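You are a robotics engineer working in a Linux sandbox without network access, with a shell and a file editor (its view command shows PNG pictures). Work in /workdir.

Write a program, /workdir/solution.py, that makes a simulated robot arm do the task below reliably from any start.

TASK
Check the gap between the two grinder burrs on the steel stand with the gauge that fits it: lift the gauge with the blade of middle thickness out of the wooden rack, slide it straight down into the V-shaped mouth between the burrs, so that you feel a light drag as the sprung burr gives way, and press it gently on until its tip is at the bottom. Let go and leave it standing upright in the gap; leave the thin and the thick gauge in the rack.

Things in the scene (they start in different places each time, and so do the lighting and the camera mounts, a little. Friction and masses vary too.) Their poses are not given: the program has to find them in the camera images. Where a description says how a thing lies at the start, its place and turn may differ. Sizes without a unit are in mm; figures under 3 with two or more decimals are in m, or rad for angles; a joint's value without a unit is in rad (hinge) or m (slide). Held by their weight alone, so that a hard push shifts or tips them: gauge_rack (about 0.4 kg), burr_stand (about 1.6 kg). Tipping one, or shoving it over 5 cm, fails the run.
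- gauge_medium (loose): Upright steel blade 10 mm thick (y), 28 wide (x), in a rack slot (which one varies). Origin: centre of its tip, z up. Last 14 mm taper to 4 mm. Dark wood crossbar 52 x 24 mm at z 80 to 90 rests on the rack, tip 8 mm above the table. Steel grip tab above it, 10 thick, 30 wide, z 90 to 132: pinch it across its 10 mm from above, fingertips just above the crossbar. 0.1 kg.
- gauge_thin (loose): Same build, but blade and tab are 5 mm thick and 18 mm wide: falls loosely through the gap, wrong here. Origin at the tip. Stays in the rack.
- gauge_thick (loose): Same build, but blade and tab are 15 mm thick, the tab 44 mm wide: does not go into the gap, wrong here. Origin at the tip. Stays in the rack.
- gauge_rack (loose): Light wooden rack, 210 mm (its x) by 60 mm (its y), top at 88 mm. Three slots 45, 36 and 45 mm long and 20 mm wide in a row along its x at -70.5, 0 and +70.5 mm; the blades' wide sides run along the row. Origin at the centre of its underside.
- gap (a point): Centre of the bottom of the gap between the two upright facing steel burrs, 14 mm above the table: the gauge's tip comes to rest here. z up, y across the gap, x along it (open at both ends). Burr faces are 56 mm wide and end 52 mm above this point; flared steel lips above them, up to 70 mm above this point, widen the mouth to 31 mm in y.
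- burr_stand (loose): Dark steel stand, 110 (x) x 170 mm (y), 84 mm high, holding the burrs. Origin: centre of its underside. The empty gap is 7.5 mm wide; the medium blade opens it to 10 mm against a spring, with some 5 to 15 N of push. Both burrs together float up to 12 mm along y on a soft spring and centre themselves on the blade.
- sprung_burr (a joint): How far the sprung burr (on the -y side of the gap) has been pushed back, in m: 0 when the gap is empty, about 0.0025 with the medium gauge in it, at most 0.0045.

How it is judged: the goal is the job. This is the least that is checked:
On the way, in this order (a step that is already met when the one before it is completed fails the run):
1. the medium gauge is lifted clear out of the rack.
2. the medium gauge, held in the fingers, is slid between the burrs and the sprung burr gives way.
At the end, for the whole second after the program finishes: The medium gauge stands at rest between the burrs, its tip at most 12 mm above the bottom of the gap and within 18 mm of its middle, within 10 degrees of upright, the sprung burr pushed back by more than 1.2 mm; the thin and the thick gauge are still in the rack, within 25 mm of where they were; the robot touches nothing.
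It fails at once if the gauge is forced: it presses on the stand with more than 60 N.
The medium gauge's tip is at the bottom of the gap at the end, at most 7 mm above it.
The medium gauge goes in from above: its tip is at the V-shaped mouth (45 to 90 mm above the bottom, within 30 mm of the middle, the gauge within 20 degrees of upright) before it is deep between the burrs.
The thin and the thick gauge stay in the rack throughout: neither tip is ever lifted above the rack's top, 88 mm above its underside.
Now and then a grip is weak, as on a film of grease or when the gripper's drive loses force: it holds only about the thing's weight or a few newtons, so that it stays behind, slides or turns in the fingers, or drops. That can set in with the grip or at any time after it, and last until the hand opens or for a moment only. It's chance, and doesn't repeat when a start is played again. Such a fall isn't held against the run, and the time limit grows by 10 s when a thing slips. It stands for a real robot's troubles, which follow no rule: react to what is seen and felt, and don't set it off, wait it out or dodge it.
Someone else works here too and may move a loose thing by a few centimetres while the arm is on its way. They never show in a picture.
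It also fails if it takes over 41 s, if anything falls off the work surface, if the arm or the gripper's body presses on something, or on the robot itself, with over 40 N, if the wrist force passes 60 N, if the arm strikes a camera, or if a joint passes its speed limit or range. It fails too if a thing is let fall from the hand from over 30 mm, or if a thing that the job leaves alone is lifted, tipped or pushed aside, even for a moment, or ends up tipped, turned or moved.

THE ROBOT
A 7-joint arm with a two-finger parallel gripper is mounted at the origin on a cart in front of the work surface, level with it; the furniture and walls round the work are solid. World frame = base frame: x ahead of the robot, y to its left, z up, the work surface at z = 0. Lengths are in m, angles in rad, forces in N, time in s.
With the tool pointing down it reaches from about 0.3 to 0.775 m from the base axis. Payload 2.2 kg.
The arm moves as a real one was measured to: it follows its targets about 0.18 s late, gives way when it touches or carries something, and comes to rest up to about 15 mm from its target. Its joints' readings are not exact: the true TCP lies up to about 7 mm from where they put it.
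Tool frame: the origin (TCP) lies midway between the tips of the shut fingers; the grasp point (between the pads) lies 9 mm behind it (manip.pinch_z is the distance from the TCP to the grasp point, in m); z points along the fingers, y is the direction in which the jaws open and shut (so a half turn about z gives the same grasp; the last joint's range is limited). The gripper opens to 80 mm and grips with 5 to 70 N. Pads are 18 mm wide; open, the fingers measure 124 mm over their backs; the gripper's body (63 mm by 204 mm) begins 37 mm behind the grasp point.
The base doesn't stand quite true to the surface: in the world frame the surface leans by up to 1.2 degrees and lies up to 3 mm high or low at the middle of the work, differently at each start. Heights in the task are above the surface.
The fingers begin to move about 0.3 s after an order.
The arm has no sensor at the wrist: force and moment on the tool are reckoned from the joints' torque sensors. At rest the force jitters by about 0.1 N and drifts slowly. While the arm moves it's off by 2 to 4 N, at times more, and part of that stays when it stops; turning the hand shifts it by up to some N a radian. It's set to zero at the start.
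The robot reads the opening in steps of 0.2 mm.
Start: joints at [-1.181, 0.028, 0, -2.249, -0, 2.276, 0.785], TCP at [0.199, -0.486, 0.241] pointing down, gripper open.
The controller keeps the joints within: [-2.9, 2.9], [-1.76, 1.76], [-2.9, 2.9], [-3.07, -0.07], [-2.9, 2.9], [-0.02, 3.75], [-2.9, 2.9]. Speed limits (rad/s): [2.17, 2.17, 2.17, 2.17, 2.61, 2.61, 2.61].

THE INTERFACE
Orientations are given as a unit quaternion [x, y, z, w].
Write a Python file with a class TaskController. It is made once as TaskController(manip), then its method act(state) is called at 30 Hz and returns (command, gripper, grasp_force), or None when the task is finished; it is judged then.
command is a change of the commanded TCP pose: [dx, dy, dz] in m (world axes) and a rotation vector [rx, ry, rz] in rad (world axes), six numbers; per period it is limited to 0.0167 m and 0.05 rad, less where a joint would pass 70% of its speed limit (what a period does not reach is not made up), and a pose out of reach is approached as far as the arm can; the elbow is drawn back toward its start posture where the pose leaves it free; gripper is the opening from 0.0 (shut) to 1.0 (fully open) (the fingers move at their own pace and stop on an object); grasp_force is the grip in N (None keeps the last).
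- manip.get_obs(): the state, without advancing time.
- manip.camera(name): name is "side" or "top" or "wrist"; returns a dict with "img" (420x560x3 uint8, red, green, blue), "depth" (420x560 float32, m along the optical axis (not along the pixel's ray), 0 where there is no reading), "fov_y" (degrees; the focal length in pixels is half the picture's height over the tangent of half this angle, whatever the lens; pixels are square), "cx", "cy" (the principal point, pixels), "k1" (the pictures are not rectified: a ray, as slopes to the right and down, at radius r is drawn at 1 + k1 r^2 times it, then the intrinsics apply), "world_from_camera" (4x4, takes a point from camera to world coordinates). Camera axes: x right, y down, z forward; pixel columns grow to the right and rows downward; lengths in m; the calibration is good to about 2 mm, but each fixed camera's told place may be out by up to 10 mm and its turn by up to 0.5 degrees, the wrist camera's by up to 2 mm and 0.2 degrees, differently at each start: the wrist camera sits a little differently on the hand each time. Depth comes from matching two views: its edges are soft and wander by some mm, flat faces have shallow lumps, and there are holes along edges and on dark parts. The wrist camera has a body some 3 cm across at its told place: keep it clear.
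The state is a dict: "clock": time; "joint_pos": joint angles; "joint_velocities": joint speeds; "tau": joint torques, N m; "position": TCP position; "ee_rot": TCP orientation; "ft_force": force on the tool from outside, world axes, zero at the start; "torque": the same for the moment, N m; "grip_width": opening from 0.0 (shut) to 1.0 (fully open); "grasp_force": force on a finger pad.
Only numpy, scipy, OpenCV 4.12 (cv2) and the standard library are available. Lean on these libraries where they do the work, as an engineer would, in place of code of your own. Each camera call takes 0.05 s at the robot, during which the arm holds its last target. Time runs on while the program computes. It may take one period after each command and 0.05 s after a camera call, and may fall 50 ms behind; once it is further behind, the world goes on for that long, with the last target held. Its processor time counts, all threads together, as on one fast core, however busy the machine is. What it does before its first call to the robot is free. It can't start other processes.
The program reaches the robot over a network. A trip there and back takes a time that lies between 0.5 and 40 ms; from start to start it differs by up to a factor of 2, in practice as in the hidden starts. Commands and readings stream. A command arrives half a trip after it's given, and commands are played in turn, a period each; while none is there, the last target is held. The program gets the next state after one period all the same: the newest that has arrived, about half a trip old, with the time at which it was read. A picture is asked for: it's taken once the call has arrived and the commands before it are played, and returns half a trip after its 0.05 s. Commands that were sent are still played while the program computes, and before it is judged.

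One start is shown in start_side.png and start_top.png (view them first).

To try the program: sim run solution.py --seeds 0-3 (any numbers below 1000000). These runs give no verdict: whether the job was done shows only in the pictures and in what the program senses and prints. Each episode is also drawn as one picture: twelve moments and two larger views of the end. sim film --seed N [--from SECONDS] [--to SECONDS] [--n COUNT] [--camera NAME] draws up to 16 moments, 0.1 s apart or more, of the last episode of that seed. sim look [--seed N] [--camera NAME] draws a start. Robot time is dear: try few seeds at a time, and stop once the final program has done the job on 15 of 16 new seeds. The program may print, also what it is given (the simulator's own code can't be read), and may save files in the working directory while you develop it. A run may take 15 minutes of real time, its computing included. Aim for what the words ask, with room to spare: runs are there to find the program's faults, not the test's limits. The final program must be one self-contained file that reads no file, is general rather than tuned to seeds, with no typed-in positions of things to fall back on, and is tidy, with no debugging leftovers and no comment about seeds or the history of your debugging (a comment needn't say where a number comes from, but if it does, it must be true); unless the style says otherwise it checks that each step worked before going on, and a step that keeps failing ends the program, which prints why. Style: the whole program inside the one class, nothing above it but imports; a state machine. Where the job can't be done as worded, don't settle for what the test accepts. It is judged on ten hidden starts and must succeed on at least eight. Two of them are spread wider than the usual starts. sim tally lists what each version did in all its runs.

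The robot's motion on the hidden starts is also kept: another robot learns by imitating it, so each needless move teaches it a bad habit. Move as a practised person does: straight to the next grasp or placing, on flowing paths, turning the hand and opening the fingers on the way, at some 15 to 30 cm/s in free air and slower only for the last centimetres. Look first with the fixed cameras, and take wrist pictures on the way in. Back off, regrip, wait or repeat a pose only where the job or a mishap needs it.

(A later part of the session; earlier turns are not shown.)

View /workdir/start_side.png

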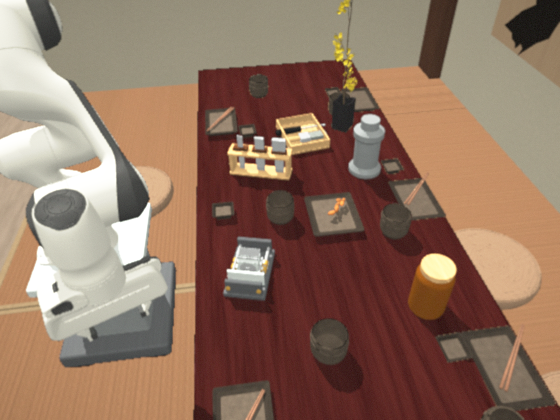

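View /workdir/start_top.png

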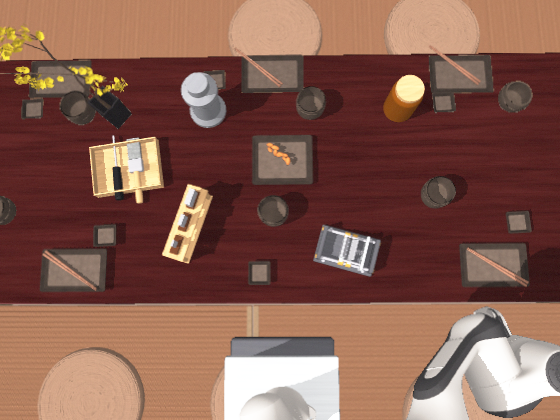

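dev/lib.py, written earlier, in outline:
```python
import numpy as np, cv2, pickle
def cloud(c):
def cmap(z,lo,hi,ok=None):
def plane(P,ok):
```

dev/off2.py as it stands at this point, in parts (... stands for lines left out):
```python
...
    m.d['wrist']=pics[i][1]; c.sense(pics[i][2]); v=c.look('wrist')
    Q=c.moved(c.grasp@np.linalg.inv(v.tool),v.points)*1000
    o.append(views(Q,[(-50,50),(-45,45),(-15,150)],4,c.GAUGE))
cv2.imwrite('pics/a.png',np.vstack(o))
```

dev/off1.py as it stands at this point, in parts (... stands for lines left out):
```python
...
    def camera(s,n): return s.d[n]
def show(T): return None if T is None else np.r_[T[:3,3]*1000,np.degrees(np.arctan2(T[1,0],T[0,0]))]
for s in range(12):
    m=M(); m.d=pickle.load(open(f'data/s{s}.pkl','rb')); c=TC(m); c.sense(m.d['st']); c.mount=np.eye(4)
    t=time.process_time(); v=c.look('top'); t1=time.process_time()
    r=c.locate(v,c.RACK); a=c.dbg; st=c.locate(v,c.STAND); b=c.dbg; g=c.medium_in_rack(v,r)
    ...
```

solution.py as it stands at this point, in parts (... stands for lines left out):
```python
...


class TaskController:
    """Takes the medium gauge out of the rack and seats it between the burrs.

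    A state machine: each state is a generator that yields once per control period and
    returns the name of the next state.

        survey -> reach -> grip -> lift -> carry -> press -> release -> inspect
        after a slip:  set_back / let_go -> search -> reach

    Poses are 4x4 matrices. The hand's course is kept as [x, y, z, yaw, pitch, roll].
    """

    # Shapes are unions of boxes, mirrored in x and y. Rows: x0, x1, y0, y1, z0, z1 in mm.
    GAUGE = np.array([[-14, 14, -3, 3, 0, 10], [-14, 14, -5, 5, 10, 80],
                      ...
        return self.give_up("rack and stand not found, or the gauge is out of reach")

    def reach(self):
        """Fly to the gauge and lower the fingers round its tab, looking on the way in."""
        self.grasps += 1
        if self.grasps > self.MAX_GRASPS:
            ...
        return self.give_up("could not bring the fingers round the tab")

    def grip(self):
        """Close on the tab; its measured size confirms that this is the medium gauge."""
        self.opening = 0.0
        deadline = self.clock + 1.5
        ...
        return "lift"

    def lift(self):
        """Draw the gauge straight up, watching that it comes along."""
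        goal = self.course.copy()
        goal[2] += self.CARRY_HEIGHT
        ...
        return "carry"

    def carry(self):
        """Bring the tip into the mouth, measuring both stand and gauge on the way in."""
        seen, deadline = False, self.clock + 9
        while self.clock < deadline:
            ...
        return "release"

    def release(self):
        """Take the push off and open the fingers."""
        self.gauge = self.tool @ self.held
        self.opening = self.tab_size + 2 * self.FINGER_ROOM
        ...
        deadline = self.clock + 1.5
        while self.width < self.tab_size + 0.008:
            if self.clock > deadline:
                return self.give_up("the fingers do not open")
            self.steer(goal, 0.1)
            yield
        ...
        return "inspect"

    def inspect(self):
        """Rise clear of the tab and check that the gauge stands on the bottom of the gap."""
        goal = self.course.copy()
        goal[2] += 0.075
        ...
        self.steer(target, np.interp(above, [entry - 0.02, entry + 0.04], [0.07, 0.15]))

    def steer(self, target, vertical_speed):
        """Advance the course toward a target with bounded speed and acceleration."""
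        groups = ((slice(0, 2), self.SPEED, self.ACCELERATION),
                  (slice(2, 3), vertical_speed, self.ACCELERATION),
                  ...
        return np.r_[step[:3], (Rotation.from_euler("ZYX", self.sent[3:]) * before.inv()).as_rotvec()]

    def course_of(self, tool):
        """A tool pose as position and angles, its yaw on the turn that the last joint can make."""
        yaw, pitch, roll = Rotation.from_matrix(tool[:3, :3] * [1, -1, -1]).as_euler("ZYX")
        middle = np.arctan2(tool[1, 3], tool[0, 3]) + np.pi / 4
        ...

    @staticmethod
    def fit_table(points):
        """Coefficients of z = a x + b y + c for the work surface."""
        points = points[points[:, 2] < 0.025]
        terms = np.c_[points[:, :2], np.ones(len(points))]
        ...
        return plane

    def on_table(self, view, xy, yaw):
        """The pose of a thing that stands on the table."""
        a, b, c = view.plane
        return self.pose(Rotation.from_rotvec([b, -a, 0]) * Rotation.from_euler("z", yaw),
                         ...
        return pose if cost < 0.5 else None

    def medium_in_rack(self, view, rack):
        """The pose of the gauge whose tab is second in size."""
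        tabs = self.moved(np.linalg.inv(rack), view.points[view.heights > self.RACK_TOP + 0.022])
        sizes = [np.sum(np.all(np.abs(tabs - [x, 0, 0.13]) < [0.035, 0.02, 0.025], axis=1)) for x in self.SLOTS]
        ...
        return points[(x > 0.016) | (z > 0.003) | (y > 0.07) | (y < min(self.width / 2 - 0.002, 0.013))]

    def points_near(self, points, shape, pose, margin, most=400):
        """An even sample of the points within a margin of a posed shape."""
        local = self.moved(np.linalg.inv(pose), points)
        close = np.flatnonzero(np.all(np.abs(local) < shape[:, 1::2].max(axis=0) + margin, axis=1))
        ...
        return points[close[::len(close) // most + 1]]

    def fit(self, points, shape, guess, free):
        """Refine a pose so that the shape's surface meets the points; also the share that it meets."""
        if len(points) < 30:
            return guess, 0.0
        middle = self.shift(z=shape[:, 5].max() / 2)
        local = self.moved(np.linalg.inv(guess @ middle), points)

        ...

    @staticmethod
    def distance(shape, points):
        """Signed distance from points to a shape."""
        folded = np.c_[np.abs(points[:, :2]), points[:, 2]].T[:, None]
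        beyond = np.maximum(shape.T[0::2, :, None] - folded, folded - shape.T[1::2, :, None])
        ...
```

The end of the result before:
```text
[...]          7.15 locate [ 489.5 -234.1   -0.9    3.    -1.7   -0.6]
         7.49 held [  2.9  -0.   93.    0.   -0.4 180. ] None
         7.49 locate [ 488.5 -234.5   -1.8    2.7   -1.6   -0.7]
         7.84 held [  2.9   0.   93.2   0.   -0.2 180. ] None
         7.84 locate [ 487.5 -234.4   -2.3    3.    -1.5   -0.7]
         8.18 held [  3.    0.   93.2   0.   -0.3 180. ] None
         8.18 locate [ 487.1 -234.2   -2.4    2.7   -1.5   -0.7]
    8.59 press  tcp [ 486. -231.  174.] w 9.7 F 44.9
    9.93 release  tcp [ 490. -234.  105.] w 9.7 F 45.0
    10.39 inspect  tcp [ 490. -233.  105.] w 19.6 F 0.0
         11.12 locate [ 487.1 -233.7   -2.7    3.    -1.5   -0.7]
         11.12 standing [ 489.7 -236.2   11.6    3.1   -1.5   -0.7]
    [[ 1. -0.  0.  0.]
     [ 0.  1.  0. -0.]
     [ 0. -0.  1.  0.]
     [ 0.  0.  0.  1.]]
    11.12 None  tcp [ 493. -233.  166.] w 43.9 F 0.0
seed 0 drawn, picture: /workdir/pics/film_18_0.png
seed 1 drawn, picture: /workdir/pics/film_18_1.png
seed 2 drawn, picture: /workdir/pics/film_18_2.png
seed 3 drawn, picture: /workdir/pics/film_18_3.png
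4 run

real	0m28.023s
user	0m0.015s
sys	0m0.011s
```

```bash
cd /workdir; cat >> dev/lib.py <<'E'
def load(f):
    T,P=[],[]
    with open(f,'rb') as h:
        while True:
            try: r=pickle.load(h)
            except Exception: break
            (T if r[0]=='tick' else P).append(r[1:])
    return T,P
def plot(t,ys,title,lo=None,hi=None,W=900,H=190,marks=()):
    im=np.full((H,W,3),255,np.uint8); ys=np.array(ys)
    lo=ys.min() if lo is None else lo; hi=ys.max() if hi is None else hi
    X=lambda a:((np.array(a)-t[0])/(t[-1]-t[0])*(W-1)).astype(int); Y=lambda a:((hi-np.array(a))/(hi-lo+1e-9)*(H-1)).astype(int)
    for s in range(int(t[-1])+1): cv2.line(im,(int(X(s)),0),(int(X(s)),H),(225,225,225))
    for m,n in marks: cv2.line(im,(int(X(m)),0),(int(X(m)),H),(150,150,150)); cv2.putText(im,str(n)[:5],(int(X(m)),H-4),0,.35,(0,0,0))
    cv2.line(im,(0,int(Y(0))),(W,int(Y(0))),(180,180,180))
    for y,c in zip(ys,((0,0,220),(0,150,0),(220,0,0),(0,0,0))): cv2.polylines(im,[np.c_[X(t),Y(y)].astype(np.int32)],False,c,1,cv2.LINE_AA)
    cv2.putText(im,f'{title} [{lo:.0f},{hi:.0f}]',(4,14),0,.45,(0,0,0)); cv2.rectangle(im,(0,0),(W-1,H-1),(0,0,0))
    return im
E
cat > dev/pl.py <<'E'
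import sys; sys.path.insert(0,'dev')
from lib import *
cols=[]
for f in sys.argv[1:]:
    T,P=load(f); t=np.array([r[0]['clock'] for r in T]); p=np.array([r[0]['position'] for r in T])*1000
    mk=[(t[i],T[i][1]) for i in range(len(T)) if i==0 or T[i][1]!=T[i-1][1]]
    v=np.gradient(p,t,axis=0); c=np.array([r[2] for r in T])*1000
    e=p-np.array([np.interp(t-.24,t,c[:,i]) for i in range(3)]).T
    cols.append(np.vstack([plot(t,list(v.T)+[np.linalg.norm(v,axis=1)],'vel',-320,340,marks=mk),plot(t,e.T,'err',-15,15,marks=mk),plot(t,np.array([r[3][:3] for r in T]).T*1000,'trim',-15,15),
      plot(t,np.array([r[0]['ft_force'] for r in T]).T,'force',-15,15,marks=mk),plot(t,[[r[0]['grip_width']*80 for r in T],[r[0]['grasp_force'] for r in T]],'grip',0,80),plot(p[:,1]-p[:,1].min(),[p[:,2]],'z vs y',0,260) if p[-1,1]-p[0,1]>1e9 else plot(t,[p[:,2]],'z',0,260,marks=mk)]))
cv2.imwrite('pics/a.png',np.hstack(cols))
E
python3 dev/pl.py data/run_*1411.pkl data/run_*1415.pkl
```

View /workdir/pics/a.png

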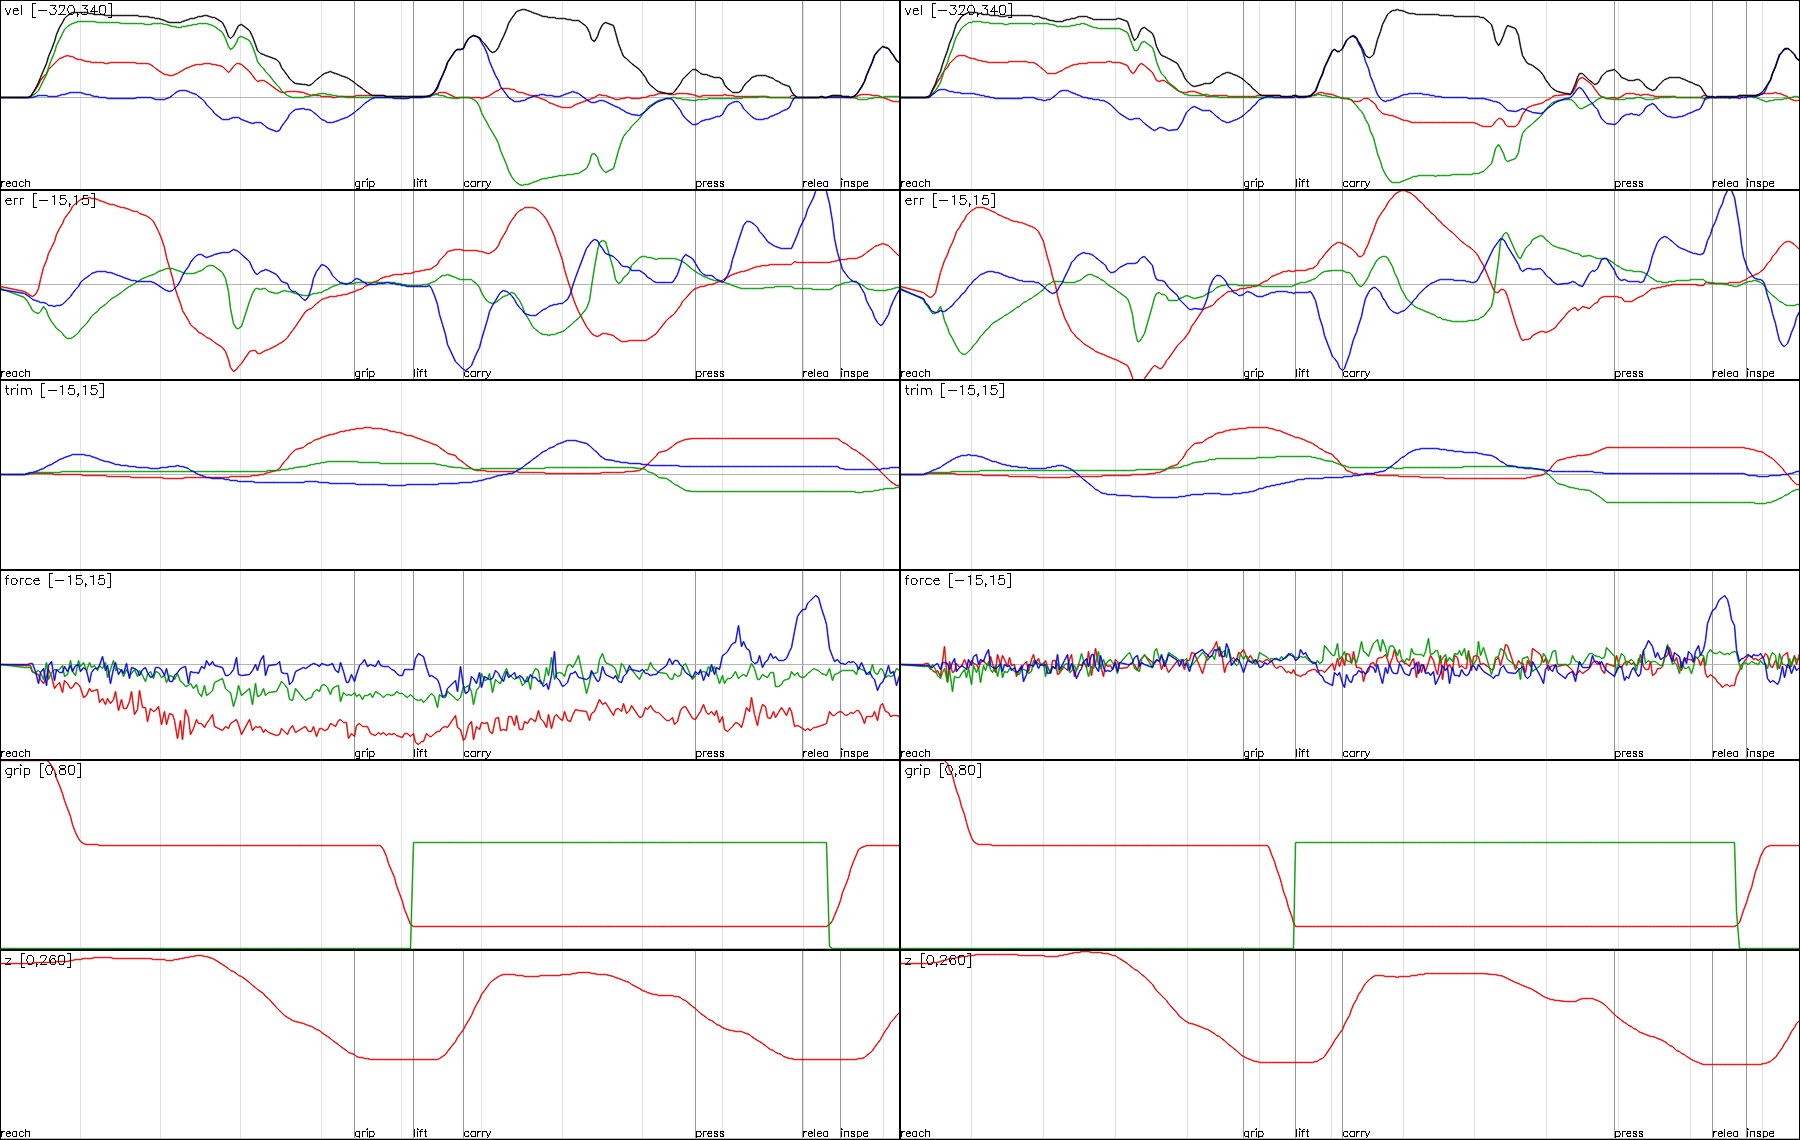

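```bash
cd /workdir; cat > solution.py <<'E'
from collections import Counter, deque
from itertools import product
from types import SimpleNamespace

import cv2
import numpy as np
from scipy.optimize import least_squares
from scipy.spatial.transform import Rotation


class TaskController:
    """Takes the medium gauge out of the rack and seats it between the burrs.

    A state machine: each state is a generator that yields once per control period and
    returns the name of the next state, or None to end.

        survey -> reach -> grip -> lift -> carry -> press -> release -> inspect
        after a slip:  (set_back ->) search -> reach
        blocked in the gap:  lift -> carry

    Poses are 4x4 matrices. The hand's course is kept as [x, y, z, yaw, pitch, roll].
    """

    # Shapes are unions of boxes, mirrored in x and y. Rows: x0, x1, y0, y1, z0, z1 in mm.
    GAUGE = np.array([[-14, 14, -3, 3, 0, 10], [-14, 14, -5, 5, 10, 80],
                      [-26, 26, -12, 12, 80, 90], [-15, 15, -5, 5, 90, 132]]) / 1000
    RACK = np.array([[-105, 105, -30, 30, 0, 88]]) / 1000
    STAND = np.array([[-55, 55, -85, 85, 0, 14], [-48, 48, 69, 81, 14, 58], [36, 44, -69, 69, 30, 38],
                      [-28, 28, 4, 17, 14, 68], [-28, 28, 7, 17, 68, 73],
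                      [-28, 28, 10, 17, 73, 78], [-28, 28, 13.5, 18, 78, 83]]) / 1000
    HAND_BODY = np.array([[-32, 32, -102, 102, -130, -46], [-50, 50, -50, 50, -260, -110]]) / 1000
    SLOTS = (-0.0705, 0.0, 0.0705)
    RACK_TOP, GAP_BOTTOM, LIP_TOP = 0.088, 0.014, 0.084
    TIP_IN_RACK, CROSSBAR_TOP, TAB_TOP = 0.008, 0.090, 0.132
    WORK_AREA = np.array([[0.22, -0.66], [0.98, 0.66]])
    CELL = 0.004

    # The arm: modified Denavit-Hartenberg rows (a, d, alpha), the last reaching to the TCP.
    LINKS = np.array([[0, 0.333, 0], [0, 0, -np.pi / 2], [0, 0.316, np.pi / 2], [0.0825, 0, np.pi / 2],
                      [-0.0825, 0.384, -np.pi / 2], [0, 0, np.pi / 2], [0.088, 0.2104, np.pi / 2]])
    JOINT_RANGE = np.array([[-2.9, -1.76, -2.9, -3.07, -2.9, -0.02, -2.9],
                            [2.9, 1.76, 2.9, -0.07, 2.9, 3.75, 2.9]])
    NEAREST_REACH = 0.31
    FULL_OPENING = 0.080

    PERIOD = 1 / 30
    LAG = 0.24              # from a command to the reading that shows it
    PICTURE_INTERVAL = 0.3
    SPEED, ACCELERATION = 0.27, 0.7
    TURN_SPEED, TURN_ACCELERATION = 1.0, 3.0
    CRUISE = 0.235          # height of the TCP over the table between places
    GRIP_FORCE = 45.0
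    MAX_PUSH = 26.0
    MAX_VISITS = 5          # to any one state

    def __init__(self, manip):
        cv2.setNumThreads(1)
        self.manip = manip
        self.random = np.random.default_rng(0)
        self.rays = {}
        self.obs = None
        self.opening = self.FULL_OPENING
        self.in_contact = False
        self.trouble = None
        self.visits = Counter()
        self.state = "survey"
        self.step = self.survey()

    def act(self, state):
        self.sense(state)
        while True:
            try:
                next(self.step)
                return self.command(), self.opening / self.FULL_OPENING, self.GRIP_FORCE
            except StopIteration as end:
                self.state = end.value
            if self.state is None:
                return None
            self.visits[self.state] += 1
            if self.visits[self.state] > self.MAX_VISITS:
                return self.give_up(f"too many tries; last time {self.trouble}")
            self.in_contact = self.state in ("press", "release")
            self.step = getattr(self, self.state)()

    def recover(self, state, trouble):
        self.trouble = trouble
        print(f"{self.clock:.1f} s, {self.state}: {trouble}.")
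        return state

    def give_up(self, why):
        print(f"{self.clock:.1f} s, {self.state}: giving up, {why}.")

    # ------------------------------------------------------------------ states

    def survey(self):
        """Find the rack, the medium gauge, the stand and the clutter with the overhead camera."""
        self.mount = np.linalg.inv(self.tool) @ self.manip.camera("wrist")["world_from_camera"]
        for _ in range(3):
            view = self.look("top")
            rack, self.stand = self.locate(view, self.RACK), self.locate(view, self.STAND)
            if rack is not None and self.stand is not None:
                break
            yield
        else:
            return self.give_up("the rack and the stand are not both in sight")
        self.first_view = view
        self.gauge = self.medium_in_rack(view, rack)
        raised = view.points[view.heights > 0.008]
        self.clutter = raised[~self.over(raised, self.RACK, rack) & ~self.over(raised, self.STAND, self.stand)]
        if not self.choose_grasp():
            return self.give_up("the hand cannot get at the medium gauge")
        return "reach"

    def reach(self):
        """Fly to the gauge and lower the fingers round its tab, looking on the way in."""
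        seen, misses, free_force = False, 0, None
        deadline = self.clock + 10
        while self.clock < deadline:
            self.opening = self.grasp.opening
            goal = self.gauge @ self.grasp.pose
            off = self.tool[:3, 3] - goal[:3, 3]
            aside, above = np.hypot(*off[:2]), off[2]
            if aside < 0.15 and (above > 0.04 or not seen) and self.picture_due():
                view = self.look("wrist")
                found = self.find_again(view)
                if found is not None:
                    shifted = np.linalg.norm(found[:3, 3] - self.gauge[:3, 3]) > 0.02
                    self.gauge, seen = found, True
                    if shifted and not self.choose_grasp(view):
                        return self.recover("search", "the gauge has been moved out of reach")
                elif aside < 0.03 and not seen:
                    misses += 1
                    if misses > 2:
                        return self.recover("search", "the gauge is not where it was expected")
            if above > 0.055 or aside > 0.02 or free_force is None:
                free_force = self.upward_force()
            elif self.upward_force() - free_force > 10:
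                return self.recover("search", "the fingers ran into something")
            if seen and aside < 0.004 and above < 0.014:
                return "grip"
            entry = 0.05 if self.grasp.lean == 0 else max(0.05, self.table_z() + 0.17 - goal[2, 3])
            self.swoop(goal, entry, may_enter=seen)
            yield
        return self.recover("search", "the fingers did not get round the tab")

    def grip(self):
        """Close on the tab; its measured size confirms that this is the medium gauge."""
        self.opening = 0.0
        deadline = self.clock + 1.3
        while self.clock < deadline and not self.firm_grip():
            self.steer(self.course_of(self.gauge @ self.grasp.pose), 0.08)
            yield
        if abs(self.width - self.grasp.width) > 0.002:
            return self.recover("search", f"the fingers closed to {1000 * self.width:.1f} mm")
        self.held = np.linalg.inv(self.grasp.pose)
        if not self.firm_grip():
            return self.recover("set_back", "the grip is weak")
        return "press" if self.in_gap(self.gauge) else "lift"

    def lift(self):
        """Draw the gauge straight up, watching that it comes along."""
        goal = self.course.copy()
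        goal[2] = max(self.table_z() + self.CRUISE, self.course[2] + 0.02)
        clear = self.table_z() + self.RACK_TOP + 0.018 + np.linalg.norm(self.held[:3, 3])
        start, first_held = self.tool[2, 3], self.held
        while self.course[2] < min(clear, goal[2] - 0.01):
            if self.hand_empty():
                return self.recover("search", "the gauge stayed behind")
            if not self.firm_grip():
                return self.recover("set_back", "the grip went weak")
            if self.tool[2, 3] > start + 0.002 and self.picture_due():
                self.track_held_gauge(self.look("wrist"))
                if np.linalg.norm(self.held[:3, 3] - first_held[:3, 3]) > 0.008 + 0.1 * abs(self.grasp.lean):
                    return self.recover("set_back", "the gauge slides in the fingers")
            self.steer(goal, 0.18)
            yield
        return "carry"

    def carry(self):
        """Bring the tip into the mouth, measuring both stand and gauge on the way in."""
        seen, deadline = False, self.clock + 10
        while self.clock < deadline:
            if self.hand_empty():
                return self.recover("search", "the gauge dropped")
            self.gauge = self.tool @ self.held
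            x, y, z = self.in_stand(self.gauge)[:3, 3]
            if np.hypot(x, y) < 0.15 and (z > self.LIP_TOP + 0.004 or not seen) and self.picture_due():
                view = self.look("wrist")
                if not self.track_held_gauge(view):
                    return self.recover("search", "the gauge is gone from the fingers")
                found = self.locate(view, self.STAND, near=self.stand)
                if found is not None:
                    self.stand, seen = found, True
            if seen and np.hypot(x, y) < 0.012 and z < self.LIP_TOP:
                return "press"
            self.swoop(self.seated_tool_pose(), self.LIP_TOP - self.GAP_BOTTOM + 0.014, may_enter=seen)
            yield
        return self.give_up("the tip did not get into the mouth" if seen else "the stand is out of sight")

    def press(self):
        """Slide down through the drag of the burrs until the tip is felt and seen on the bottom."""
        free_force = self.upward_force()
        deadline = self.clock + 6
        while self.clock < deadline:
            if self.hand_empty():
                return self.recover("search", "the gauge slipped out in the mouth")
            self.gauge = self.tool @ self.held
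            height = self.tip_height(self.gauge)
            push = self.upward_force() - free_force
            stalled = self.recent[0]["position"][2] - self.obs["position"][2] < 0.0008
            if push > self.MAX_PUSH or (stalled and push > 5 and height < 0.004 and self.clock >= self.next_picture):
                self.track_held_gauge(self.look("wrist"))
                self.gauge = self.tool @ self.held
                if self.tip_height(self.gauge) < 0.004:
                    return "release"
                if push > self.MAX_PUSH:
                    break
            goal = self.course_of(self.seated_tool_pose())
            goal[2] = self.tool[2, 3] - 0.08
            self.steer(goal, np.interp(height, [0.005, 0.03], [0.03, 0.07]))
            yield
        return self.recover("lift", "the blade is blocked above the bottom")

    def release(self):
        """Take the push off and open the fingers."""
        self.opening = self.grasp.opening
        goal = self.course.copy()
        goal[2] = self.tool[2, 3]
        deadline = self.clock + 1.5
        while self.width < self.grasp.width + 0.006:
            if self.clock > deadline:
                return self.give_up("the fingers do not open")
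            self.steer(goal, 0.1)
            yield
        return "inspect"

    def inspect(self):
        """Rise clear of the tab and check that the gauge stands on the bottom of the gap."""
        goal = self.course.copy()
        goal[2] = self.table_z() + 0.19
        yield from self.move_to(goal, within=0.012)
        view = self.look("wrist")
        stand, gauge = self.locate(view, self.STAND, near=self.stand), self.find_again(view)
        if stand is not None:
            self.stand = stand
        if gauge is None or not self.seated(gauge):
            return self.recover("search", "the gauge does not stand on the bottom of the gap")
        print(f"{self.clock:.1f} s: done, the tip is {1000 * self.tip_height(gauge):.1f} mm above the bottom.")
        return None

    def set_back(self):
        """Lower a badly held gauge to where it was picked up, and let it go there."""
        goal = self.course.copy()
        deadline = self.clock + 2.5
        while self.clock < deadline and not self.hand_empty():
            if self.picture_due():
                self.track_held_gauge(self.look("wrist"))
            drop = (self.tool @ self.held)[2, 3] - self.gauge[2, 3]
            if drop < 0.005:
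                break
            goal[2] = self.tool[2, 3] - drop
            self.steer(goal, 0.12)
            yield
        return "search"

    def search(self):
        """Open the hand, find the gauge wherever it is now, and plan a new grasp."""
        self.opening = max(self.grasp.opening, self.width)
        goal = self.course + self.rate * np.linalg.norm(self.rate[:3]) / self.ACCELERATION * 0.6
        deadline = self.clock + 1.5
        while self.width < self.opening - 0.015 and self.clock < deadline:
            self.steer(goal, 0.15)
            yield
        goal[2] = max(goal[2], self.table_z() + 0.185, (self.gauge @ self.shift(z=self.TAB_TOP))[2, 3] + 0.02)
        x, y = self.gauge[:2, 3]
        lookouts = [np.r_[x + dx, y + dy, self.table_z() + 0.27, yaw, 0, 0]
                    for dx, dy, yaw in ((0.04, 0, 0), (0, 0.08, 0.7), (0, -0.08, -0.7))]
        found = None
        for lookout in [goal] + lookouts:
            yield from self.move_to(lookout, within=0.01)
            view = self.look("wrist")
            stand = self.locate(view, self.STAND, near=self.stand)
            if stand is not None:
                self.stand = stand
            found = self.find_standing_gauge(view)
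            if found is None:
                found = self.find_fallen_gauge(view)
            if found is not None:
                self.gauge = found
                if self.seated(found) and self.visits["press"]:
                    return "inspect"
                if self.choose_grasp(view):
                    return "reach"
        return self.give_up("the gauge is nowhere to be seen" if found is None else "the hand cannot get at the gauge")

    # ------------------------------------------------------------------ senses and checks

    def sense(self, obs):
        self.tool = self.pose(Rotation.from_quat(obs["ee_rot"]), obs["position"])
        self.width = obs["grip_width"] * self.FULL_OPENING
        if self.obs is None:
            self.clock = self.next_picture = obs["clock"]
            self.home_joints = np.array(obs["joint_pos"])
            self.course = self.course_of(self.tool)
            self.sent = self.course.copy()
            self.rate, self.trim = np.zeros(6), np.zeros(6)
            self.trail = deque([(self.clock, *self.course, *self.rate)], maxlen=15)
            self.recent = deque(maxlen=5)
        self.elapsed = np.clip(obs["clock"] - self.clock, self.PERIOD, 3 * self.PERIOD)
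        self.obs, self.clock = obs, obs["clock"]
        self.recent.append(obs)
        times, *columns = np.array(self.trail).T
        due = np.array([np.interp(self.clock - self.LAG, times, column) for column in columns])
        self.error, self.due_rate = self.course_of(self.tool) - due[:6], due[6:]
        self.error[3] = self.wrap(self.error[3])

    def upward_force(self):
        return np.median([obs["ft_force"][2] for obs in self.recent])

    def firm_grip(self):
        return self.obs["grasp_force"] > 0.5 * self.GRIP_FORCE

    def hand_empty(self):
        return self.width < 0.005

    def table_z(self):
        return self.stand[2, 3]

    def in_stand(self, gauge):
        return np.linalg.inv(self.stand) @ gauge

    def tip_height(self, gauge):
        return self.in_stand(gauge)[2, 3] - self.GAP_BOTTOM

    def in_gap(self, gauge):
        local = self.in_stand(gauge)
        return np.abs(local[:2, 3]).max() < 0.015 and local[2, 3] < self.LIP_TOP - 0.015 and local[2, 2] > 0.99

    def seated(self, gauge):
        return self.in_gap(gauge) and self.tip_height(gauge) < 0.005

    def seated_tool_pose(self):
        return self.stand @ self.grasp.seat @ np.linalg.inv(self.held)

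    # ------------------------------------------------------------------ motion

    def move_to(self, goal, within):
        deadline = self.clock + 4
        while self.clock < deadline and (np.linalg.norm(self.tool[:3, 3] - goal[:3]) > within
                                         or np.abs(self.course - goal)[3:].max() > 0.05):
            self.steer(goal, 0.18)
            yield

    def swoop(self, goal, entry, may_enter):
        """Fly to a pose along a curve that ends straight down, keeping `entry` above it until lined up."""
        target = self.course_of(goal)
        off = target - self.course - self.error
        miss = max(np.hypot(*off[:2]), 0.1 * np.linalg.norm(off[3:]))
        cruise = max(self.table_z() + self.CRUISE + 0.04 * abs(self.grasp.lean) - target[2], entry + 0.025)
        height = np.interp(miss, [0.006, 0.016, 0.06, 0.2], [0, entry, (entry + cruise) / 2 + 0.005, cruise])
        above = self.course[2] - target[2]
        if miss > 0.018 and above < entry - 0.008:
            target[[0, 1, 3, 4, 5]] = self.course[[0, 1, 3, 4, 5]]      # too low to move across
        target[2] += height if may_enter else max(height, entry + 0.02)
        self.steer(target, np.interp(above, [entry - 0.01, entry + 0.05], [0.08, 0.15]))

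    def steer(self, target, vertical_speed):
        """Advance the course toward a target with bounded speed and acceleration."""
        for _ in range(round(self.elapsed / self.PERIOD)):
            off = target - self.course
            travel_time = max(np.hypot(*off[:2]) / self.SPEED, self.PERIOD)
            turn_speed = min(self.TURN_SPEED, np.linalg.norm(off[3:]) / (0.7 * travel_time))
            for axes, top_speed, acceleration in ((slice(0, 2), self.SPEED, self.ACCELERATION),
                                                  (slice(2, 3), vertical_speed, self.ACCELERATION),
                                                  (slice(3, 6), turn_speed, self.TURN_ACCELERATION)):
                speed = min(top_speed, np.sqrt(acceleration * np.linalg.norm(off[axes])))
                change = self.limit(9 * off[axes], speed) - self.rate[axes]
                self.rate[axes] += self.limit(change, acceleration * self.PERIOD)
            self.course += self.rate * self.PERIOD
            self.course[:2] *= max(1.0, self.NEAREST_REACH / np.hypot(*self.course[:2]))

    def command(self):
        """The step toward the course, plus a trim that takes out the error left by joint friction."""
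        self.trail.append((self.clock, *self.course, *self.rate))
        if not self.in_contact:
            for axes, slow, most in ((slice(0, 3), 0.04, 0.035), (slice(3, 6), 0.15, 0.15)):
                error, rate = self.error[axes], self.due_rate[axes]
                error = error - rate * (error @ rate) / (rate @ rate + slow ** 2)     # mere lag is no error
                self.trim[axes] = self.limit(self.trim[axes] - 2.0 * self.PERIOD * error, most)
        step = self.course + self.trim - self.sent
        if 0 <= self.next_picture - self.clock < 2 * self.PERIOD:
            step += self.rate * self.PERIOD     # run ahead, as the target is held during a picture
        step = np.r_[self.limit(step[:3], 0.014), self.limit(step[3:], 0.04)]
        before = Rotation.from_euler("ZYX", self.sent[3:])
        self.sent += step
        return np.r_[step[:3], (Rotation.from_euler("ZYX", self.sent[3:]) * before.inv()).as_rotvec()]

    def course_of(self, tool):
        """A tool pose as position and angles, its yaw on the turn that the last joint can make."""
        yaw, pitch, roll = Rotation.from_matrix(tool[:3, :3] * [1, -1, -1]).as_euler("ZYX")
        middle = np.arctan2(tool[1, 3], tool[0, 3]) + np.pi / 4
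        return np.r_[tool[:3, 3], middle + self.wrap(yaw - middle), pitch, roll]

    # ------------------------------------------------------------------ grasp planning

    def choose_grasp(self, view=None):
        """Choose the plainest pinch on the tab that the hand can make both at the gauge and at the gap.

        A standing gauge is pinched from straight above. A fallen one is pinched at a slant, so
        that the hand leans one way to pick it up and the other way to hold it upright.
        """
        obstacles = self.clutter
        if view is not None:
            points = self.off_fingers(view, view.heights > 0.004)[::3]
            mine = self.distance(self.GAUGE, self.moved(np.linalg.inv(self.gauge), points)) < 0.006
            obstacles = np.r_[obstacles, points[~mine]]
        options = []
        for quarter, lean, half_turn in product(range(4), np.radians([0, 20, -20, 35, -35, 45, -45, 55, -55, 65, -65]),
                                                (0, np.pi)):
            pinch = self.CROSSBAR_TOP + (0.005 + self.manip.pinch_z if lean == 0 else 0.023)
            pose = (self.pose(Rotation.from_euler("ZXY", [quarter * np.pi / 2, np.pi, lean]), [0, 0, pinch])
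                    @ self.shift(z=self.manip.pinch_z))
            seat = self.pose(Rotation.from_euler("z", half_turn), [0, 0, self.GAP_BOTTOM])
            pick, place = self.gauge @ pose, self.stand @ seat @ pose
            tilt = np.arccos(np.clip(-pick[2, 2], -1, 1))
            if tilt < np.radians(56) and abs(pick[2, 1]) < 0.6:
                yaws = [self.course[3], self.course_of(pick)[3], self.course_of(place)[3], 0]
                cost = 4 * (tilt ** 2 + lean ** 2) + abs(lean) + quarter % 2 + 0.1 * np.abs(np.diff(yaws)).sum()
                width = 0.030 if quarter % 2 else 0.010
                options += [(cost + extra, SimpleNamespace(pose=pose, seat=seat, lean=lean, width=width,
                                                           opening=width + 2 * room), pick, place)
                            for extra, room in ((0, 0.017), (1, 0.009))]
        for _, grasp, pick, place in sorted(options, key=lambda option: option[0]):
            if (self.hand_fits(pick, grasp.opening, obstacles) and self.hand_fits(place, grasp.opening, self.clutter)
                    and self.arm_fits(pick, obstacles) and self.arm_fits(place, self.clutter)):
                self.grasp = grasp
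                return True
        return False

    def hand_fits(self, tool, opening, obstacles):
        """Whether the open hand and its camera can come straight down to a pose."""
        inner = opening / 2
        hand = np.r_[self.HAND_BODY, [[-0.009, 0.009, inner, inner + 0.014, -0.02, 0],
                                      [-0.011, 0.011, inner, inner + 0.025, -0.046, -0.02]]]
        obstacles = obstacles[np.abs(obstacles[:, :2] - tool[:2, 3]).max(axis=1) < 0.24]
        for rise in (0, 0.02, 0.045, 0.08):
            local = self.moved(np.linalg.inv(self.shift(z=rise) @ tool), obstacles[obstacles[:, 2] > tool[2, 3] + rise - 0.06])
            if (np.sum(self.distance(hand, local) < 0.004) > 2
                    or np.sum(np.linalg.norm(local - self.mount[:3, 3], axis=1) < 0.034) > 2):
                return False
        return (tool @ self.mount)[2, 3] > self.table_z() + 0.045

    def arm_fits(self, tool, obstacles):
        """Whether the arm reaches a pose inside its joint ranges with its wrist clear of things."""
        bearing = np.arctan2(tool[1, 3], tool[0, 3])
        posture = np.r_[bearing, self.home_joints[1:6], np.pi / 4 + bearing - self.course_of(tool)[3]]

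        def misfit(joints):
            tcp = self.link_poses(joints)[-1]
            return np.r_[tcp[:3, 3] - tool[:3, 3], 0.2 * (tcp - tool)[:3, :3].ravel(), 0.002 * (joints - posture)]

        best = least_squares(misfit, posture, method="lm", xtol=1e-3, max_nfev=200)
        wrist = self.link_poses(best.x)[4][:3, 3]
        return (np.linalg.norm(best.fun[:12]) < 0.004 and wrist[2] > 0.1
                and np.all((best.x > self.JOINT_RANGE[0] + 0.06) & (best.x < self.JOINT_RANGE[1] - 0.06))
                and np.sum(np.linalg.norm(obstacles - wrist, axis=1) < 0.085) < 3)

    def link_poses(self, joints):
        poses = [np.eye(4)]
        for (a, d, alpha), angle in zip(self.LINKS, joints - np.r_[np.zeros(6), np.pi / 4]):
            c, s, ca, sa = np.cos(angle), np.sin(angle), np.cos(alpha), np.sin(alpha)
            poses.append(poses[-1] @ [[c, -s, 0, a], [s * ca, c * ca, -sa, -d * sa],
                                      [s * sa, c * sa, ca, d * ca], [0, 0, 0, 1]])
        return poses[1:]

    # ------------------------------------------------------------------ pictures

    def picture_due(self):
        """Whether to take the next wrist picture now; the first of a series is announced ahead."""
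        if self.clock > self.next_picture + 2 * self.PERIOD:
            self.next_picture = self.clock + 1.5 * self.PERIOD
        return self.clock >= self.next_picture

    def look(self, name):
        """Take a picture; return its points without the blurred edges, and their heights over the table."""
        shot = self.manip.camera(name)
        self.next_picture = self.clock + self.PICTURE_INTERVAL
        depth, camera = shot["depth"], shot["world_from_camera"]
        stride = 2 if name == "wrist" else 1
        if name not in self.rays:
            rows, columns = depth.shape
            focal = rows / 2 / np.tan(np.radians(shot["fov_y"]) / 2)
            matrix = np.array([[focal, 0, shot["cx"]], [0, focal, shot["cy"]], [0, 0, 1]])
            pixels = np.dstack(np.meshgrid(np.arange(0., columns, stride), np.arange(0., rows, stride)))
            slopes = cv2.undistortPoints(pixels.reshape(-1, 1, 2), matrix, np.array([shot["k1"], 0, 0, 0]))
            self.rays[name] = cv2.convertPointsToHomogeneous(slopes).reshape(*pixels.shape[:2], 3)
        kernel = np.ones((3, 3), np.uint8)
        spread = cv2.dilate(depth, kernel) - cv2.erode(np.where(depth > 0, depth, np.float32(9)), kernel)
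        sound = ((depth > 0) & (spread < 0.04 * depth))[::stride, ::stride]
        points = self.moved(camera, self.rays[name][sound] * depth[::stride, ::stride][sound, None])
        points = points[(points[:, 2] > -0.035) & np.all((points[:, :2] > self.WORK_AREA[0])
                                                         & (points[:, :2] < self.WORK_AREA[1]), axis=1)]
        plane = self.fit_table(points[::17])
        return SimpleNamespace(points=points, heights=points[:, 2] - points[:, :2] @ plane[:2] - plane[2],
                               plane=plane, eye=camera[:3, 3], tool=camera @ np.linalg.inv(self.mount))

    @staticmethod
    def fit_table(points):
        """Coefficients of z = a x + b y + c for the work surface."""
        points = points[points[:, 2] < 0.025]
        terms = np.c_[points[:, :2], np.ones(len(points))]
        plane = np.array([0, 0, np.median(points[:, 2]) if len(points) else 0])
        for band in (0.01, 0.006, 0.004, 0.003, 0.003):
            on = np.abs(terms @ plane - points[:, 2]) < band
            if on.sum() > 50:
                plane = np.linalg.lstsq(terms[on], points[on, 2], rcond=None)[0]
        return plane

    def on_table(self, view, xy, yaw):
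        """The pose of a thing that stands on the table."""
        a, b, c = view.plane
        return self.pose(Rotation.from_rotvec([b, -a, 0]) * Rotation.from_euler("z", yaw),
                         [*xy, a * xy[0] + b * xy[1] + c])

    def off_fingers(self, view, chosen):
        """The chosen points of a wrist picture, less those on the fingers."""
        points = view.points[chosen]
        x, y, z = self.moved(np.linalg.inv(view.tool), points).T
        return points[(np.abs(x) > 0.016) | (z > 0.003) | (np.abs(y) > 0.07)
                      | (np.abs(y) < min(self.width / 2 - 0.002, 0.013))]

    def cells(self, points, centre, half):
        """Row (along y) and column (along x) of points in a square grid that is 2 * half cells wide."""
        columns, rows = np.clip((points[:, :2] - centre) / self.CELL + half, 0, 2 * half - 1).astype(int).T
        return rows, columns

    def height_map(self, points, heights, centre, half):
        grid = np.zeros((2 * half, 2 * half), np.float32)
        np.maximum.at(grid, self.cells(points, centre, half), heights.astype(np.float32))
        return grid

    def clusters(self, points, centre, bridge=1):
        """Groups of points that hang together as seen from above, the nearest to `centre` first."""
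        points = points[np.abs(points[:, :2] - centre).max(axis=1) < 80 * self.CELL]
        occupied = self.height_map(points, np.ones(len(points)), centre, 80).astype(np.uint8)
        labels = cv2.connectedComponents(cv2.dilate(occupied, np.ones((bridge, bridge))))[1]
        labels = labels[self.cells(points, centre, 80)]
        groups = [points[labels == label] for label in np.flatnonzero(np.bincount(labels) > 30)]
        return sorted(groups, key=lambda group: np.linalg.norm(group[:, :2].mean(axis=0) - centre))

    # ------------------------------------------------------------------ finding things

    def locate(self, view, shape, near=None):
        """Find the rack or the stand by its height map, anywhere or near a former pose."""
        size = np.ceil(shape[:, [1, 3]].max(axis=0) / self.CELL).astype(int) + 3
        x, y = np.meshgrid(*[np.abs(np.arange(-n, n) + 0.5) * self.CELL for n in size])
        template = np.max([z1 * (x > x0 - 0.001) * (x < x1 + 0.001) * (y > y0 - 0.001) * (y < y1 + 0.001)
                           for x0, x1, y0, y1, _, z1 in shape], axis=0).astype(np.float32)
        if near is None:
            centre, half, yaws, ceiling = self.WORK_AREA.mean(axis=0), 165, np.radians(np.arange(-90, 90, 6)), 0.15
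        else:
            centre, half, ceiling = near[:2, 3], 46, template.max() + 0.005
            yaws = np.arctan2(near[1, 0], near[0, 0]) + np.radians(np.arange(-25, 26, 5))
        chosen = (view.heights > 0.005) & (view.heights < ceiling)
        points = view.points[chosen]
        grid = self.height_map(points, np.minimum(view.heights[chosen], template.max()), centre, half)
        matches = []
        for yaw in yaws:
            turn = cv2.getRotationMatrix2D((half - 0.5, half - 0.5), np.degrees(yaw), 1)
            costs = cv2.matchTemplate(cv2.warpAffine(grid, turn, grid.shape), template, cv2.TM_SQDIFF)
            cost, _, corner, _ = cv2.minMaxLoc(costs)
            offset = Rotation.from_euler("z", yaw).apply([*(corner + size - half) * self.CELL, 0])
            matches.append((cost / np.sum(template ** 2), yaw, centre + offset[:2]))
        cost, yaw, xy = min(matches, key=lambda match: match[0])
        guess = self.on_table(view, xy, yaw)
        pose, share = self.fit(self.points_near(points, shape, guess, 0.008), shape, guess, free=[0, 1, 5])
        self.dbg = cost, share
        return pose if cost < 0.45 or (cost < 0.7 and share > 0.8) else None

    def medium_in_rack(self, view, rack):
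        """The pose of the gauge whose tab is second in size."""
        tabs = self.moved(np.linalg.inv(rack), view.points[view.heights > self.RACK_TOP + 0.022])
        sizes = [np.sum(np.all(np.abs(tabs - [x, 0, 0.13]) < [0.035, 0.02, 0.025], axis=1)) for x in self.SLOTS]
        return rack @ self.shift(x=self.SLOTS[np.argsort(sizes)[1]], z=self.TIP_IN_RACK)

    def find_again(self, view):
        """A fresh pose for the gauge in a wrist picture, or None."""
        if self.gauge[2, 2] > 0.98:
            found = self.find_standing_gauge(view)
            if found is not None:
                return found
            if not self.visits["search"] and not self.visits["release"]:
                return None
        found, score = self.verify(view, self.gauge)
        return found if score else None

    def find_standing_gauge(self, view):
        """Find the medium gauge upright in the rack or the gap, by the size of its tab's top."""
        points = self.off_fingers(view, view.heights > self.RACK_TOP + 0.004)
        table = self.on_table(view, self.gauge[:2, 3], np.arctan2(self.gauge[1, 0], self.gauge[0, 0]))
        local = self.moved(np.linalg.inv(table), points)
        for tab in self.clusters(local[local[:, 2] > 0.122], np.zeros(2)):
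            level = np.percentile(tab[:, 2], 95)
            centre, sides, angle = cv2.minAreaRect(np.float32(tab[tab[:, 2] > level - 0.008, :2] * 1000))
            if 25 < max(sides) < 36 and 6.3 < min(sides) < 12.5:
                yaw = self.wrap(2 * np.radians(angle + 90 * (sides[1] > sides[0]))) / 2
                guess = table @ self.pose(Rotation.from_euler("z", yaw), [*np.divide(centre, 1000), level - self.TAB_TOP])
                pose, share = self.fit(self.points_near(points, self.GAUGE[2:], guess, 0.004), self.GAUGE, guess,
                                       free=[0, 1, 2, 5])
                if share > 0.9:
                    return pose
        return None

    def find_fallen_gauge(self, view):
        """Find the gauge in any attitude among the things that were not there in the first picture."""
        centre = self.gauge[:2, 3]
        before = self.height_map(self.first_view.points, self.first_view.heights, centre, 100)
        before = cv2.dilate(np.where(before > 0.009, before, 0), np.ones((7, 7)))
        points = self.off_fingers(view, view.heights > before[self.cells(view.points, centre, 100)] + 0.004)
        points = points[self.distance(self.STAND, self.moved(np.linalg.inv(self.stand), points)) > 0.005]
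        results = [(None, 0)]
        for group in self.clusters(points, centre, bridge=3)[:6]:
            face = self.flattest_face(group)
            near = view.points[np.linalg.norm(view.points - face[:3, 3], axis=1) < 0.12]
            near = near[::len(near) // 900 + 1]
            guesses = [face @ self.pose(Rotation.from_euler("ZXZ", [quarter * np.pi / 2, np.pi / 2, roll]),
                                        [0, 0, -depth]) @ self.shift(z=-along)
                       for quarter in range(4) for roll, depth in ((0, 0.005), (np.pi / 2, 0.0145))
                       for along in np.arange(0.02, 0.125, 0.008)]
            guesses.sort(key=lambda guess: np.dot([-1, 1], self.agreement(view, near, guess)))
            results += [self.verify(view, guess) for guess in guesses[:3]]
        return max(results, key=lambda result: result[1])[0]

    def flattest_face(self, points):
        """A frame on the largest flat patch among the points: z up its normal, x and y along its sides."""
        points = points[::len(points) // 500 + 1]
        a, b, c = points[self.random.integers(len(points), size=(3, 100))]
        normals = np.cross(b - a, c - a)
        lengths = np.linalg.norm(normals, axis=1, keepdims=True)
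        flat = np.abs(normals @ points.T - np.sum(normals * a, axis=1, keepdims=True)) < 0.0012 * lengths
        patch = points[flat[np.argmax(flat.sum(axis=1))]]
        axes = np.linalg.svd(patch - patch.mean(axis=0), full_matrices=False)[2]
        normal = axes[2] * np.sign(axes[2] @ (self.tool @ self.mount)[:3, 3] - axes[2] @ patch[0])
        frame = self.pose(Rotation.from_matrix(np.c_[axes[0], np.cross(normal, axes[0]), normal]), patch.mean(axis=0))
        centre, _, angle = cv2.minAreaRect(np.float32(self.moved(np.linalg.inv(frame), patch)[:, :2] * 1000))
        return frame @ self.pose(Rotation.from_euler("z", angle, degrees=True), [*np.divide(centre, 1000), 0])

    def verify(self, view, guess):
        """Refine a guess of the gauge's pose and score it; (None, 0) if the picture speaks against it."""
        raised = self.off_fingers(view, view.heights > 0.003)
        for margin in (0.008, 0.003):
            guess, _ = self.fit(self.points_near(raised, self.GAUGE, guess, margin), self.GAUGE, guess, free=range(6))
        near = view.points[np.linalg.norm(view.points - self.moved(guess, np.array([0, 0, 0.066])), axis=1) < 0.1]
        met, seen_through = self.agreement(view, near, guess)
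        crossbar = len(self.points_near(raised, self.GAUGE[2:3], guess, 0.002))
        self.dbg = met, seen_through, crossbar
        return (guess, met - 3 * seen_through) if met > 150 and crossbar > 30 and seen_through < 0.12 * met else (None, 0)

    def agreement(self, view, points, gauge):
        """How many of the points' lines of sight end on the gauge, and how many pass through it."""
        eye = self.moved(np.linalg.inv(gauge), view.eye)
        sight = self.moved(np.linalg.inv(gauge), points) - eye
        lengths = np.linalg.norm(sight, axis=1)
        crossings = (self.GAUGE.reshape(-1, 3, 2, 1) - eye[:, None, None]) * (lengths / (sight.T + 1e-12))[:, None]
        enter, leave = crossings.min(axis=2).max(axis=1), crossings.max(axis=2).min(axis=1)
        beyond = lengths - np.where(enter < leave, enter, np.inf).min(axis=0)
        raised = points[:, 2] - points[:, :2] @ view.plane[:2] - view.plane[2] > 0.003
        return np.sum(raised & (np.abs(beyond) < 0.004)), np.sum(beyond > 0.004)

    def track_held_gauge(self, view):
        """Measure how the gauge sits in the fingers, in the plane of the pads; False if it is gone."""
        across = np.argmax(np.abs(self.held[1, :2]))        # the gauge's axis that is pinched
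        along = 1 - across
        profile = self.GAUGE.copy()
        profile[:, 2 * across:2 * across + 2] = -1, 1
        floor = self.RACK_TOP + 0.004 if self.grasp.lean == 0 else min(self.RACK_TOP, view.tool[2, 3] / 3)
        points = self.moved(np.linalg.inv(view.tool), self.off_fingers(view, view.heights > floor))
        local = self.moved(np.linalg.inv(self.held), points)
        points = points[(np.abs(local[:, across]) < self.grasp.width / 2) & (np.abs(local[:, along]) < 0.038)
                        & (np.abs(local[:, 2] - 0.05) < 0.085)]
        if len(points) < 30:
            return False
        points, free = points[::len(points) // 250 + 1], [along, 2, 3 + across]
        pose, share = self.fit(points, profile, self.held, free)
        if share < 0.9:
            pinch = self.shift(z=-self.manip.pinch_z)
            guesses = [pinch @ self.pose(Rotation.from_euler("y", turn), [side, 0, 0]) @ np.linalg.inv(pinch)
                       @ self.held @ self.shift(z=-slide)
                       for turn in np.radians([-20, -10, 0, 10, 20]) for side in (-0.007, 0, 0.007)
                       for slide in np.arange(-0.012, 0.036, 0.004)]
            best = min(guesses, key=lambda guess: np.minimum(
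                np.abs(self.distance(profile, self.moved(np.linalg.inv(guess), points[::3]))), 0.005).sum())
            pose, share = max((pose, share), self.fit(points, profile, best, free), key=lambda fit: fit[1])
        self.dbg = share
        if share > 0.7:
            self.held = pose
        return True

    # ------------------------------------------------------------------ geometry

    def fit(self, points, shape, guess, free):
        """Refine a pose so that the shape's surface meets the points; also the share that it meets.

        `free` picks from the shape's own x, y, z and the turns about them.
        """
        if len(points) < 30:
            return guess, 0.0
        middle = self.shift(z=shape[:, 5].max() / 2)
        local = self.moved(np.linalg.inv(guess @ middle), points)

        def nudge(values):
            twist = np.zeros(6)
            twist[list(free)] = values
            return self.pose(Rotation.from_rotvec(twist[3:] / 50), twist[:3] / 1000)

        def misfit(values):
            distances = self.distance(shape, self.moved(middle @ np.linalg.inv(nudge(values)), local))
            return np.r_[distances * 1000, 0.1 * values]

        best = least_squares(misfit, np.zeros(len(free)), loss="cauchy", ftol=1e-3, max_nfev=15)
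        return guess @ middle @ nudge(best.x) @ np.linalg.inv(middle), np.mean(np.abs(best.fun) < 2)

    def points_near(self, points, shape, pose, margin):
        """An even sample of the points within a margin of a posed shape."""
        local = self.moved(np.linalg.inv(pose), points)
        close = np.flatnonzero(np.all(np.abs(local) < shape[:, 1::2].max(axis=0) + margin, axis=1))
        close = close[::len(close) // 1600 + 1]
        close = close[self.distance(shape, local[close]) < margin]
        return points[close[::len(close) // 400 + 1]]

    def over(self, points, shape, pose):
        """Which points lie over or right beside the footprint of a posed shape."""
        return np.all(np.abs(self.moved(np.linalg.inv(pose), points)[:, :2]) < shape[0, [1, 3]] + 0.012, axis=1)

    @staticmethod
    def distance(shape, points):
        """Signed distance from points to a shape."""
        folded = np.c_[np.abs(points[:, :2]), points[:, 2]].T[:, None]
        beyond = np.maximum(shape.T[0::2, :, None] - folded, folded - shape.T[1::2, :, None])
        return (np.linalg.norm(np.maximum(beyond, 0), axis=0) + np.minimum(beyond.max(axis=0), 0)).min(axis=0)

    @staticmethod
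    def pose(rotation, position):
        matrix = np.eye(4)
        matrix[:3, :3], matrix[:3, 3] = rotation.as_matrix(), position
        return matrix

    @staticmethod
    def shift(x=0.0, y=0.0, z=0.0):
        matrix = np.eye(4)
        matrix[:3, 3] = x, y, z
        return matrix

    @staticmethod
    def moved(pose, points):
        return points @ pose[:3, :3].T + pose[:3, 3]

    @staticmethod
    def limit(vector, length):
        return vector * min(1.0, length / (np.linalg.norm(vector) + 1e-12))

    @staticmethod
    def wrap(angle):
        return (angle + np.pi) % (2 * np.pi) - np.pi
E
cat > dev/off1.py <<'E'
import sys,time; sys.path[:0]=['dev','.']
from lib import *
from solution import TaskController as TC
from scipy.spatial.transform import Rotation
np.set_printoptions(precision=1,suppress=True,linewidth=200)
class M:
    pinch_z=.0088
    def camera(s,n): return s.d[n]
def show(T): return None if T is None else np.r_[T[:3,3]*1000,Rotation.from_matrix(T[:3,:3]).as_euler('ZYX',degrees=True)]
if __name__=='__main__':
  T,P=load(sorted(__import__('glob').glob('data/run*'))[0])
  for s in range(12):
    m=M(); m.d=pickle.load(open(f'data/s{s}.pkl','rb')); m.d['wrist']=P[0][1]; c=TC(m)
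    t=time.process_time(); c.act(m.d['st']); 
    print(s,c.state,show(c.gauge),show(c.stand),show(c.grasp.pose),c.grasp.opening,c.grasp.seat[0,0],round(time.process_time()-t,3))
  print(c.link_poses(c.home_joints)[-1]-c.tool, np.abs(c.link_poses(c.home_joints)[-1]-c.tool).max())
E
OMP_NUM_THREADS=1 python3 dev/off1.py
```

```text
0 reach [528.9 175.4  13.4  11.4  -0.    0.7] [ 537.4 -282.3    0.2  -16.3    0.3    0.6] [  0.  -0.  95.   0.   0. 180.] 0.044000000000000004 1.0 0.164
1 reach [634.  220.6   3.7 -14.9   1.    0. ] [428.4 -29.5  -2.1  17.1   0.8   0.6] [  0.  -0.  95.   0.   0. 180.] 0.044000000000000004 1.0 0.157
2 reach [581.4 255.3  18.3 -11.1  -0.1   1. ] [ 407.4 -327.4   -0.2  -13.7   -0.1    1. ] [  0.  -0.  95.   0.   0. 180.] 0.044000000000000004 1.0 0.162
3 reach [529.5 168.3   5.6   5.3  -0.9  -0.1] [ 499.1 -256.8   -2.9    3.7   -0.9   -0. ] [  0.  -0.  95.   0.   0. 180.] 0.044000000000000004 1.0 0.155
4 reach [376.1 226.1   3.9 -10.3   0.8  -0.3] [ 479.  -198.    -4.7  -14.8    0.8   -0.3] [  0.  -0.  95.   0.   0. 180.] 0.044000000000000004 1.0 0.157
5 reach [482.5 326.5   7.7 -22.9   0.4   0.9] [ 590.5 -291.6  -10.7   -8.     0.2    0.9] [  0.  -0.  95.   0.   0. 180.] 0.044000000000000004 1.0 0.154
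6 reach [411.2 221.1  15.5   9.3   0.7   0. ] [ 530.5 -325.4    6.8   -4.5    0.7   -0.1] [  0.  -0.  95.   0.   0. 180.] 0.044000000000000004 1.0 0.158
7 reach [453.2 260.   14.1  -1.3  -0.8   1. ] [ 411.2 -234.4   -2.9  -11.2   -0.7    1.1] [  0.  -0.  95.   0.   0. 180.] 0.044000000000000004 1.0 0.158
8 reach [495.4  92.4  13.  -29.1   0.4  -0.3] [ 472.3 -180.8    5.5   12.     0.5    0. ] [  0.  -0.  95.   0.   0. 180.] 0.044000000000000004 1.0 0.158
9 reach [657.9 169.6   7.7  -5.7   0.6  -0.5] [ 582.9 -234.8    3.8   10.     0.8   -0.3] [  0.  -0.  95.   0.   0. 180.] 0.044000000000000004 1.0 0.154
10 reach [547.5 330.7  11.9  24.1   0.4   1. ] [ 513.4 -292.5   -4.2  -13.5    0.9    0.6] [  0.  -0.  95.   0.   0. 180.] 0.044000000000000004 1.0 0.151
11 reach [493.9 228.6   3.  -11.7  -0.2  -0.3] [ 404.9 -135.7   -2.8  -16.5   -0.3   -0.3] [  0.  -0.  95.   0.   0. 180.] 0.044000000000000004 1.0 0.155
[[ 0.  0. -0. -0.]
 [ 0. -0. -0.  0.]
 [ 0.  0. -0.  0.]
 [ 0.  0.  0.  0.]] 0.008799987836661083
```

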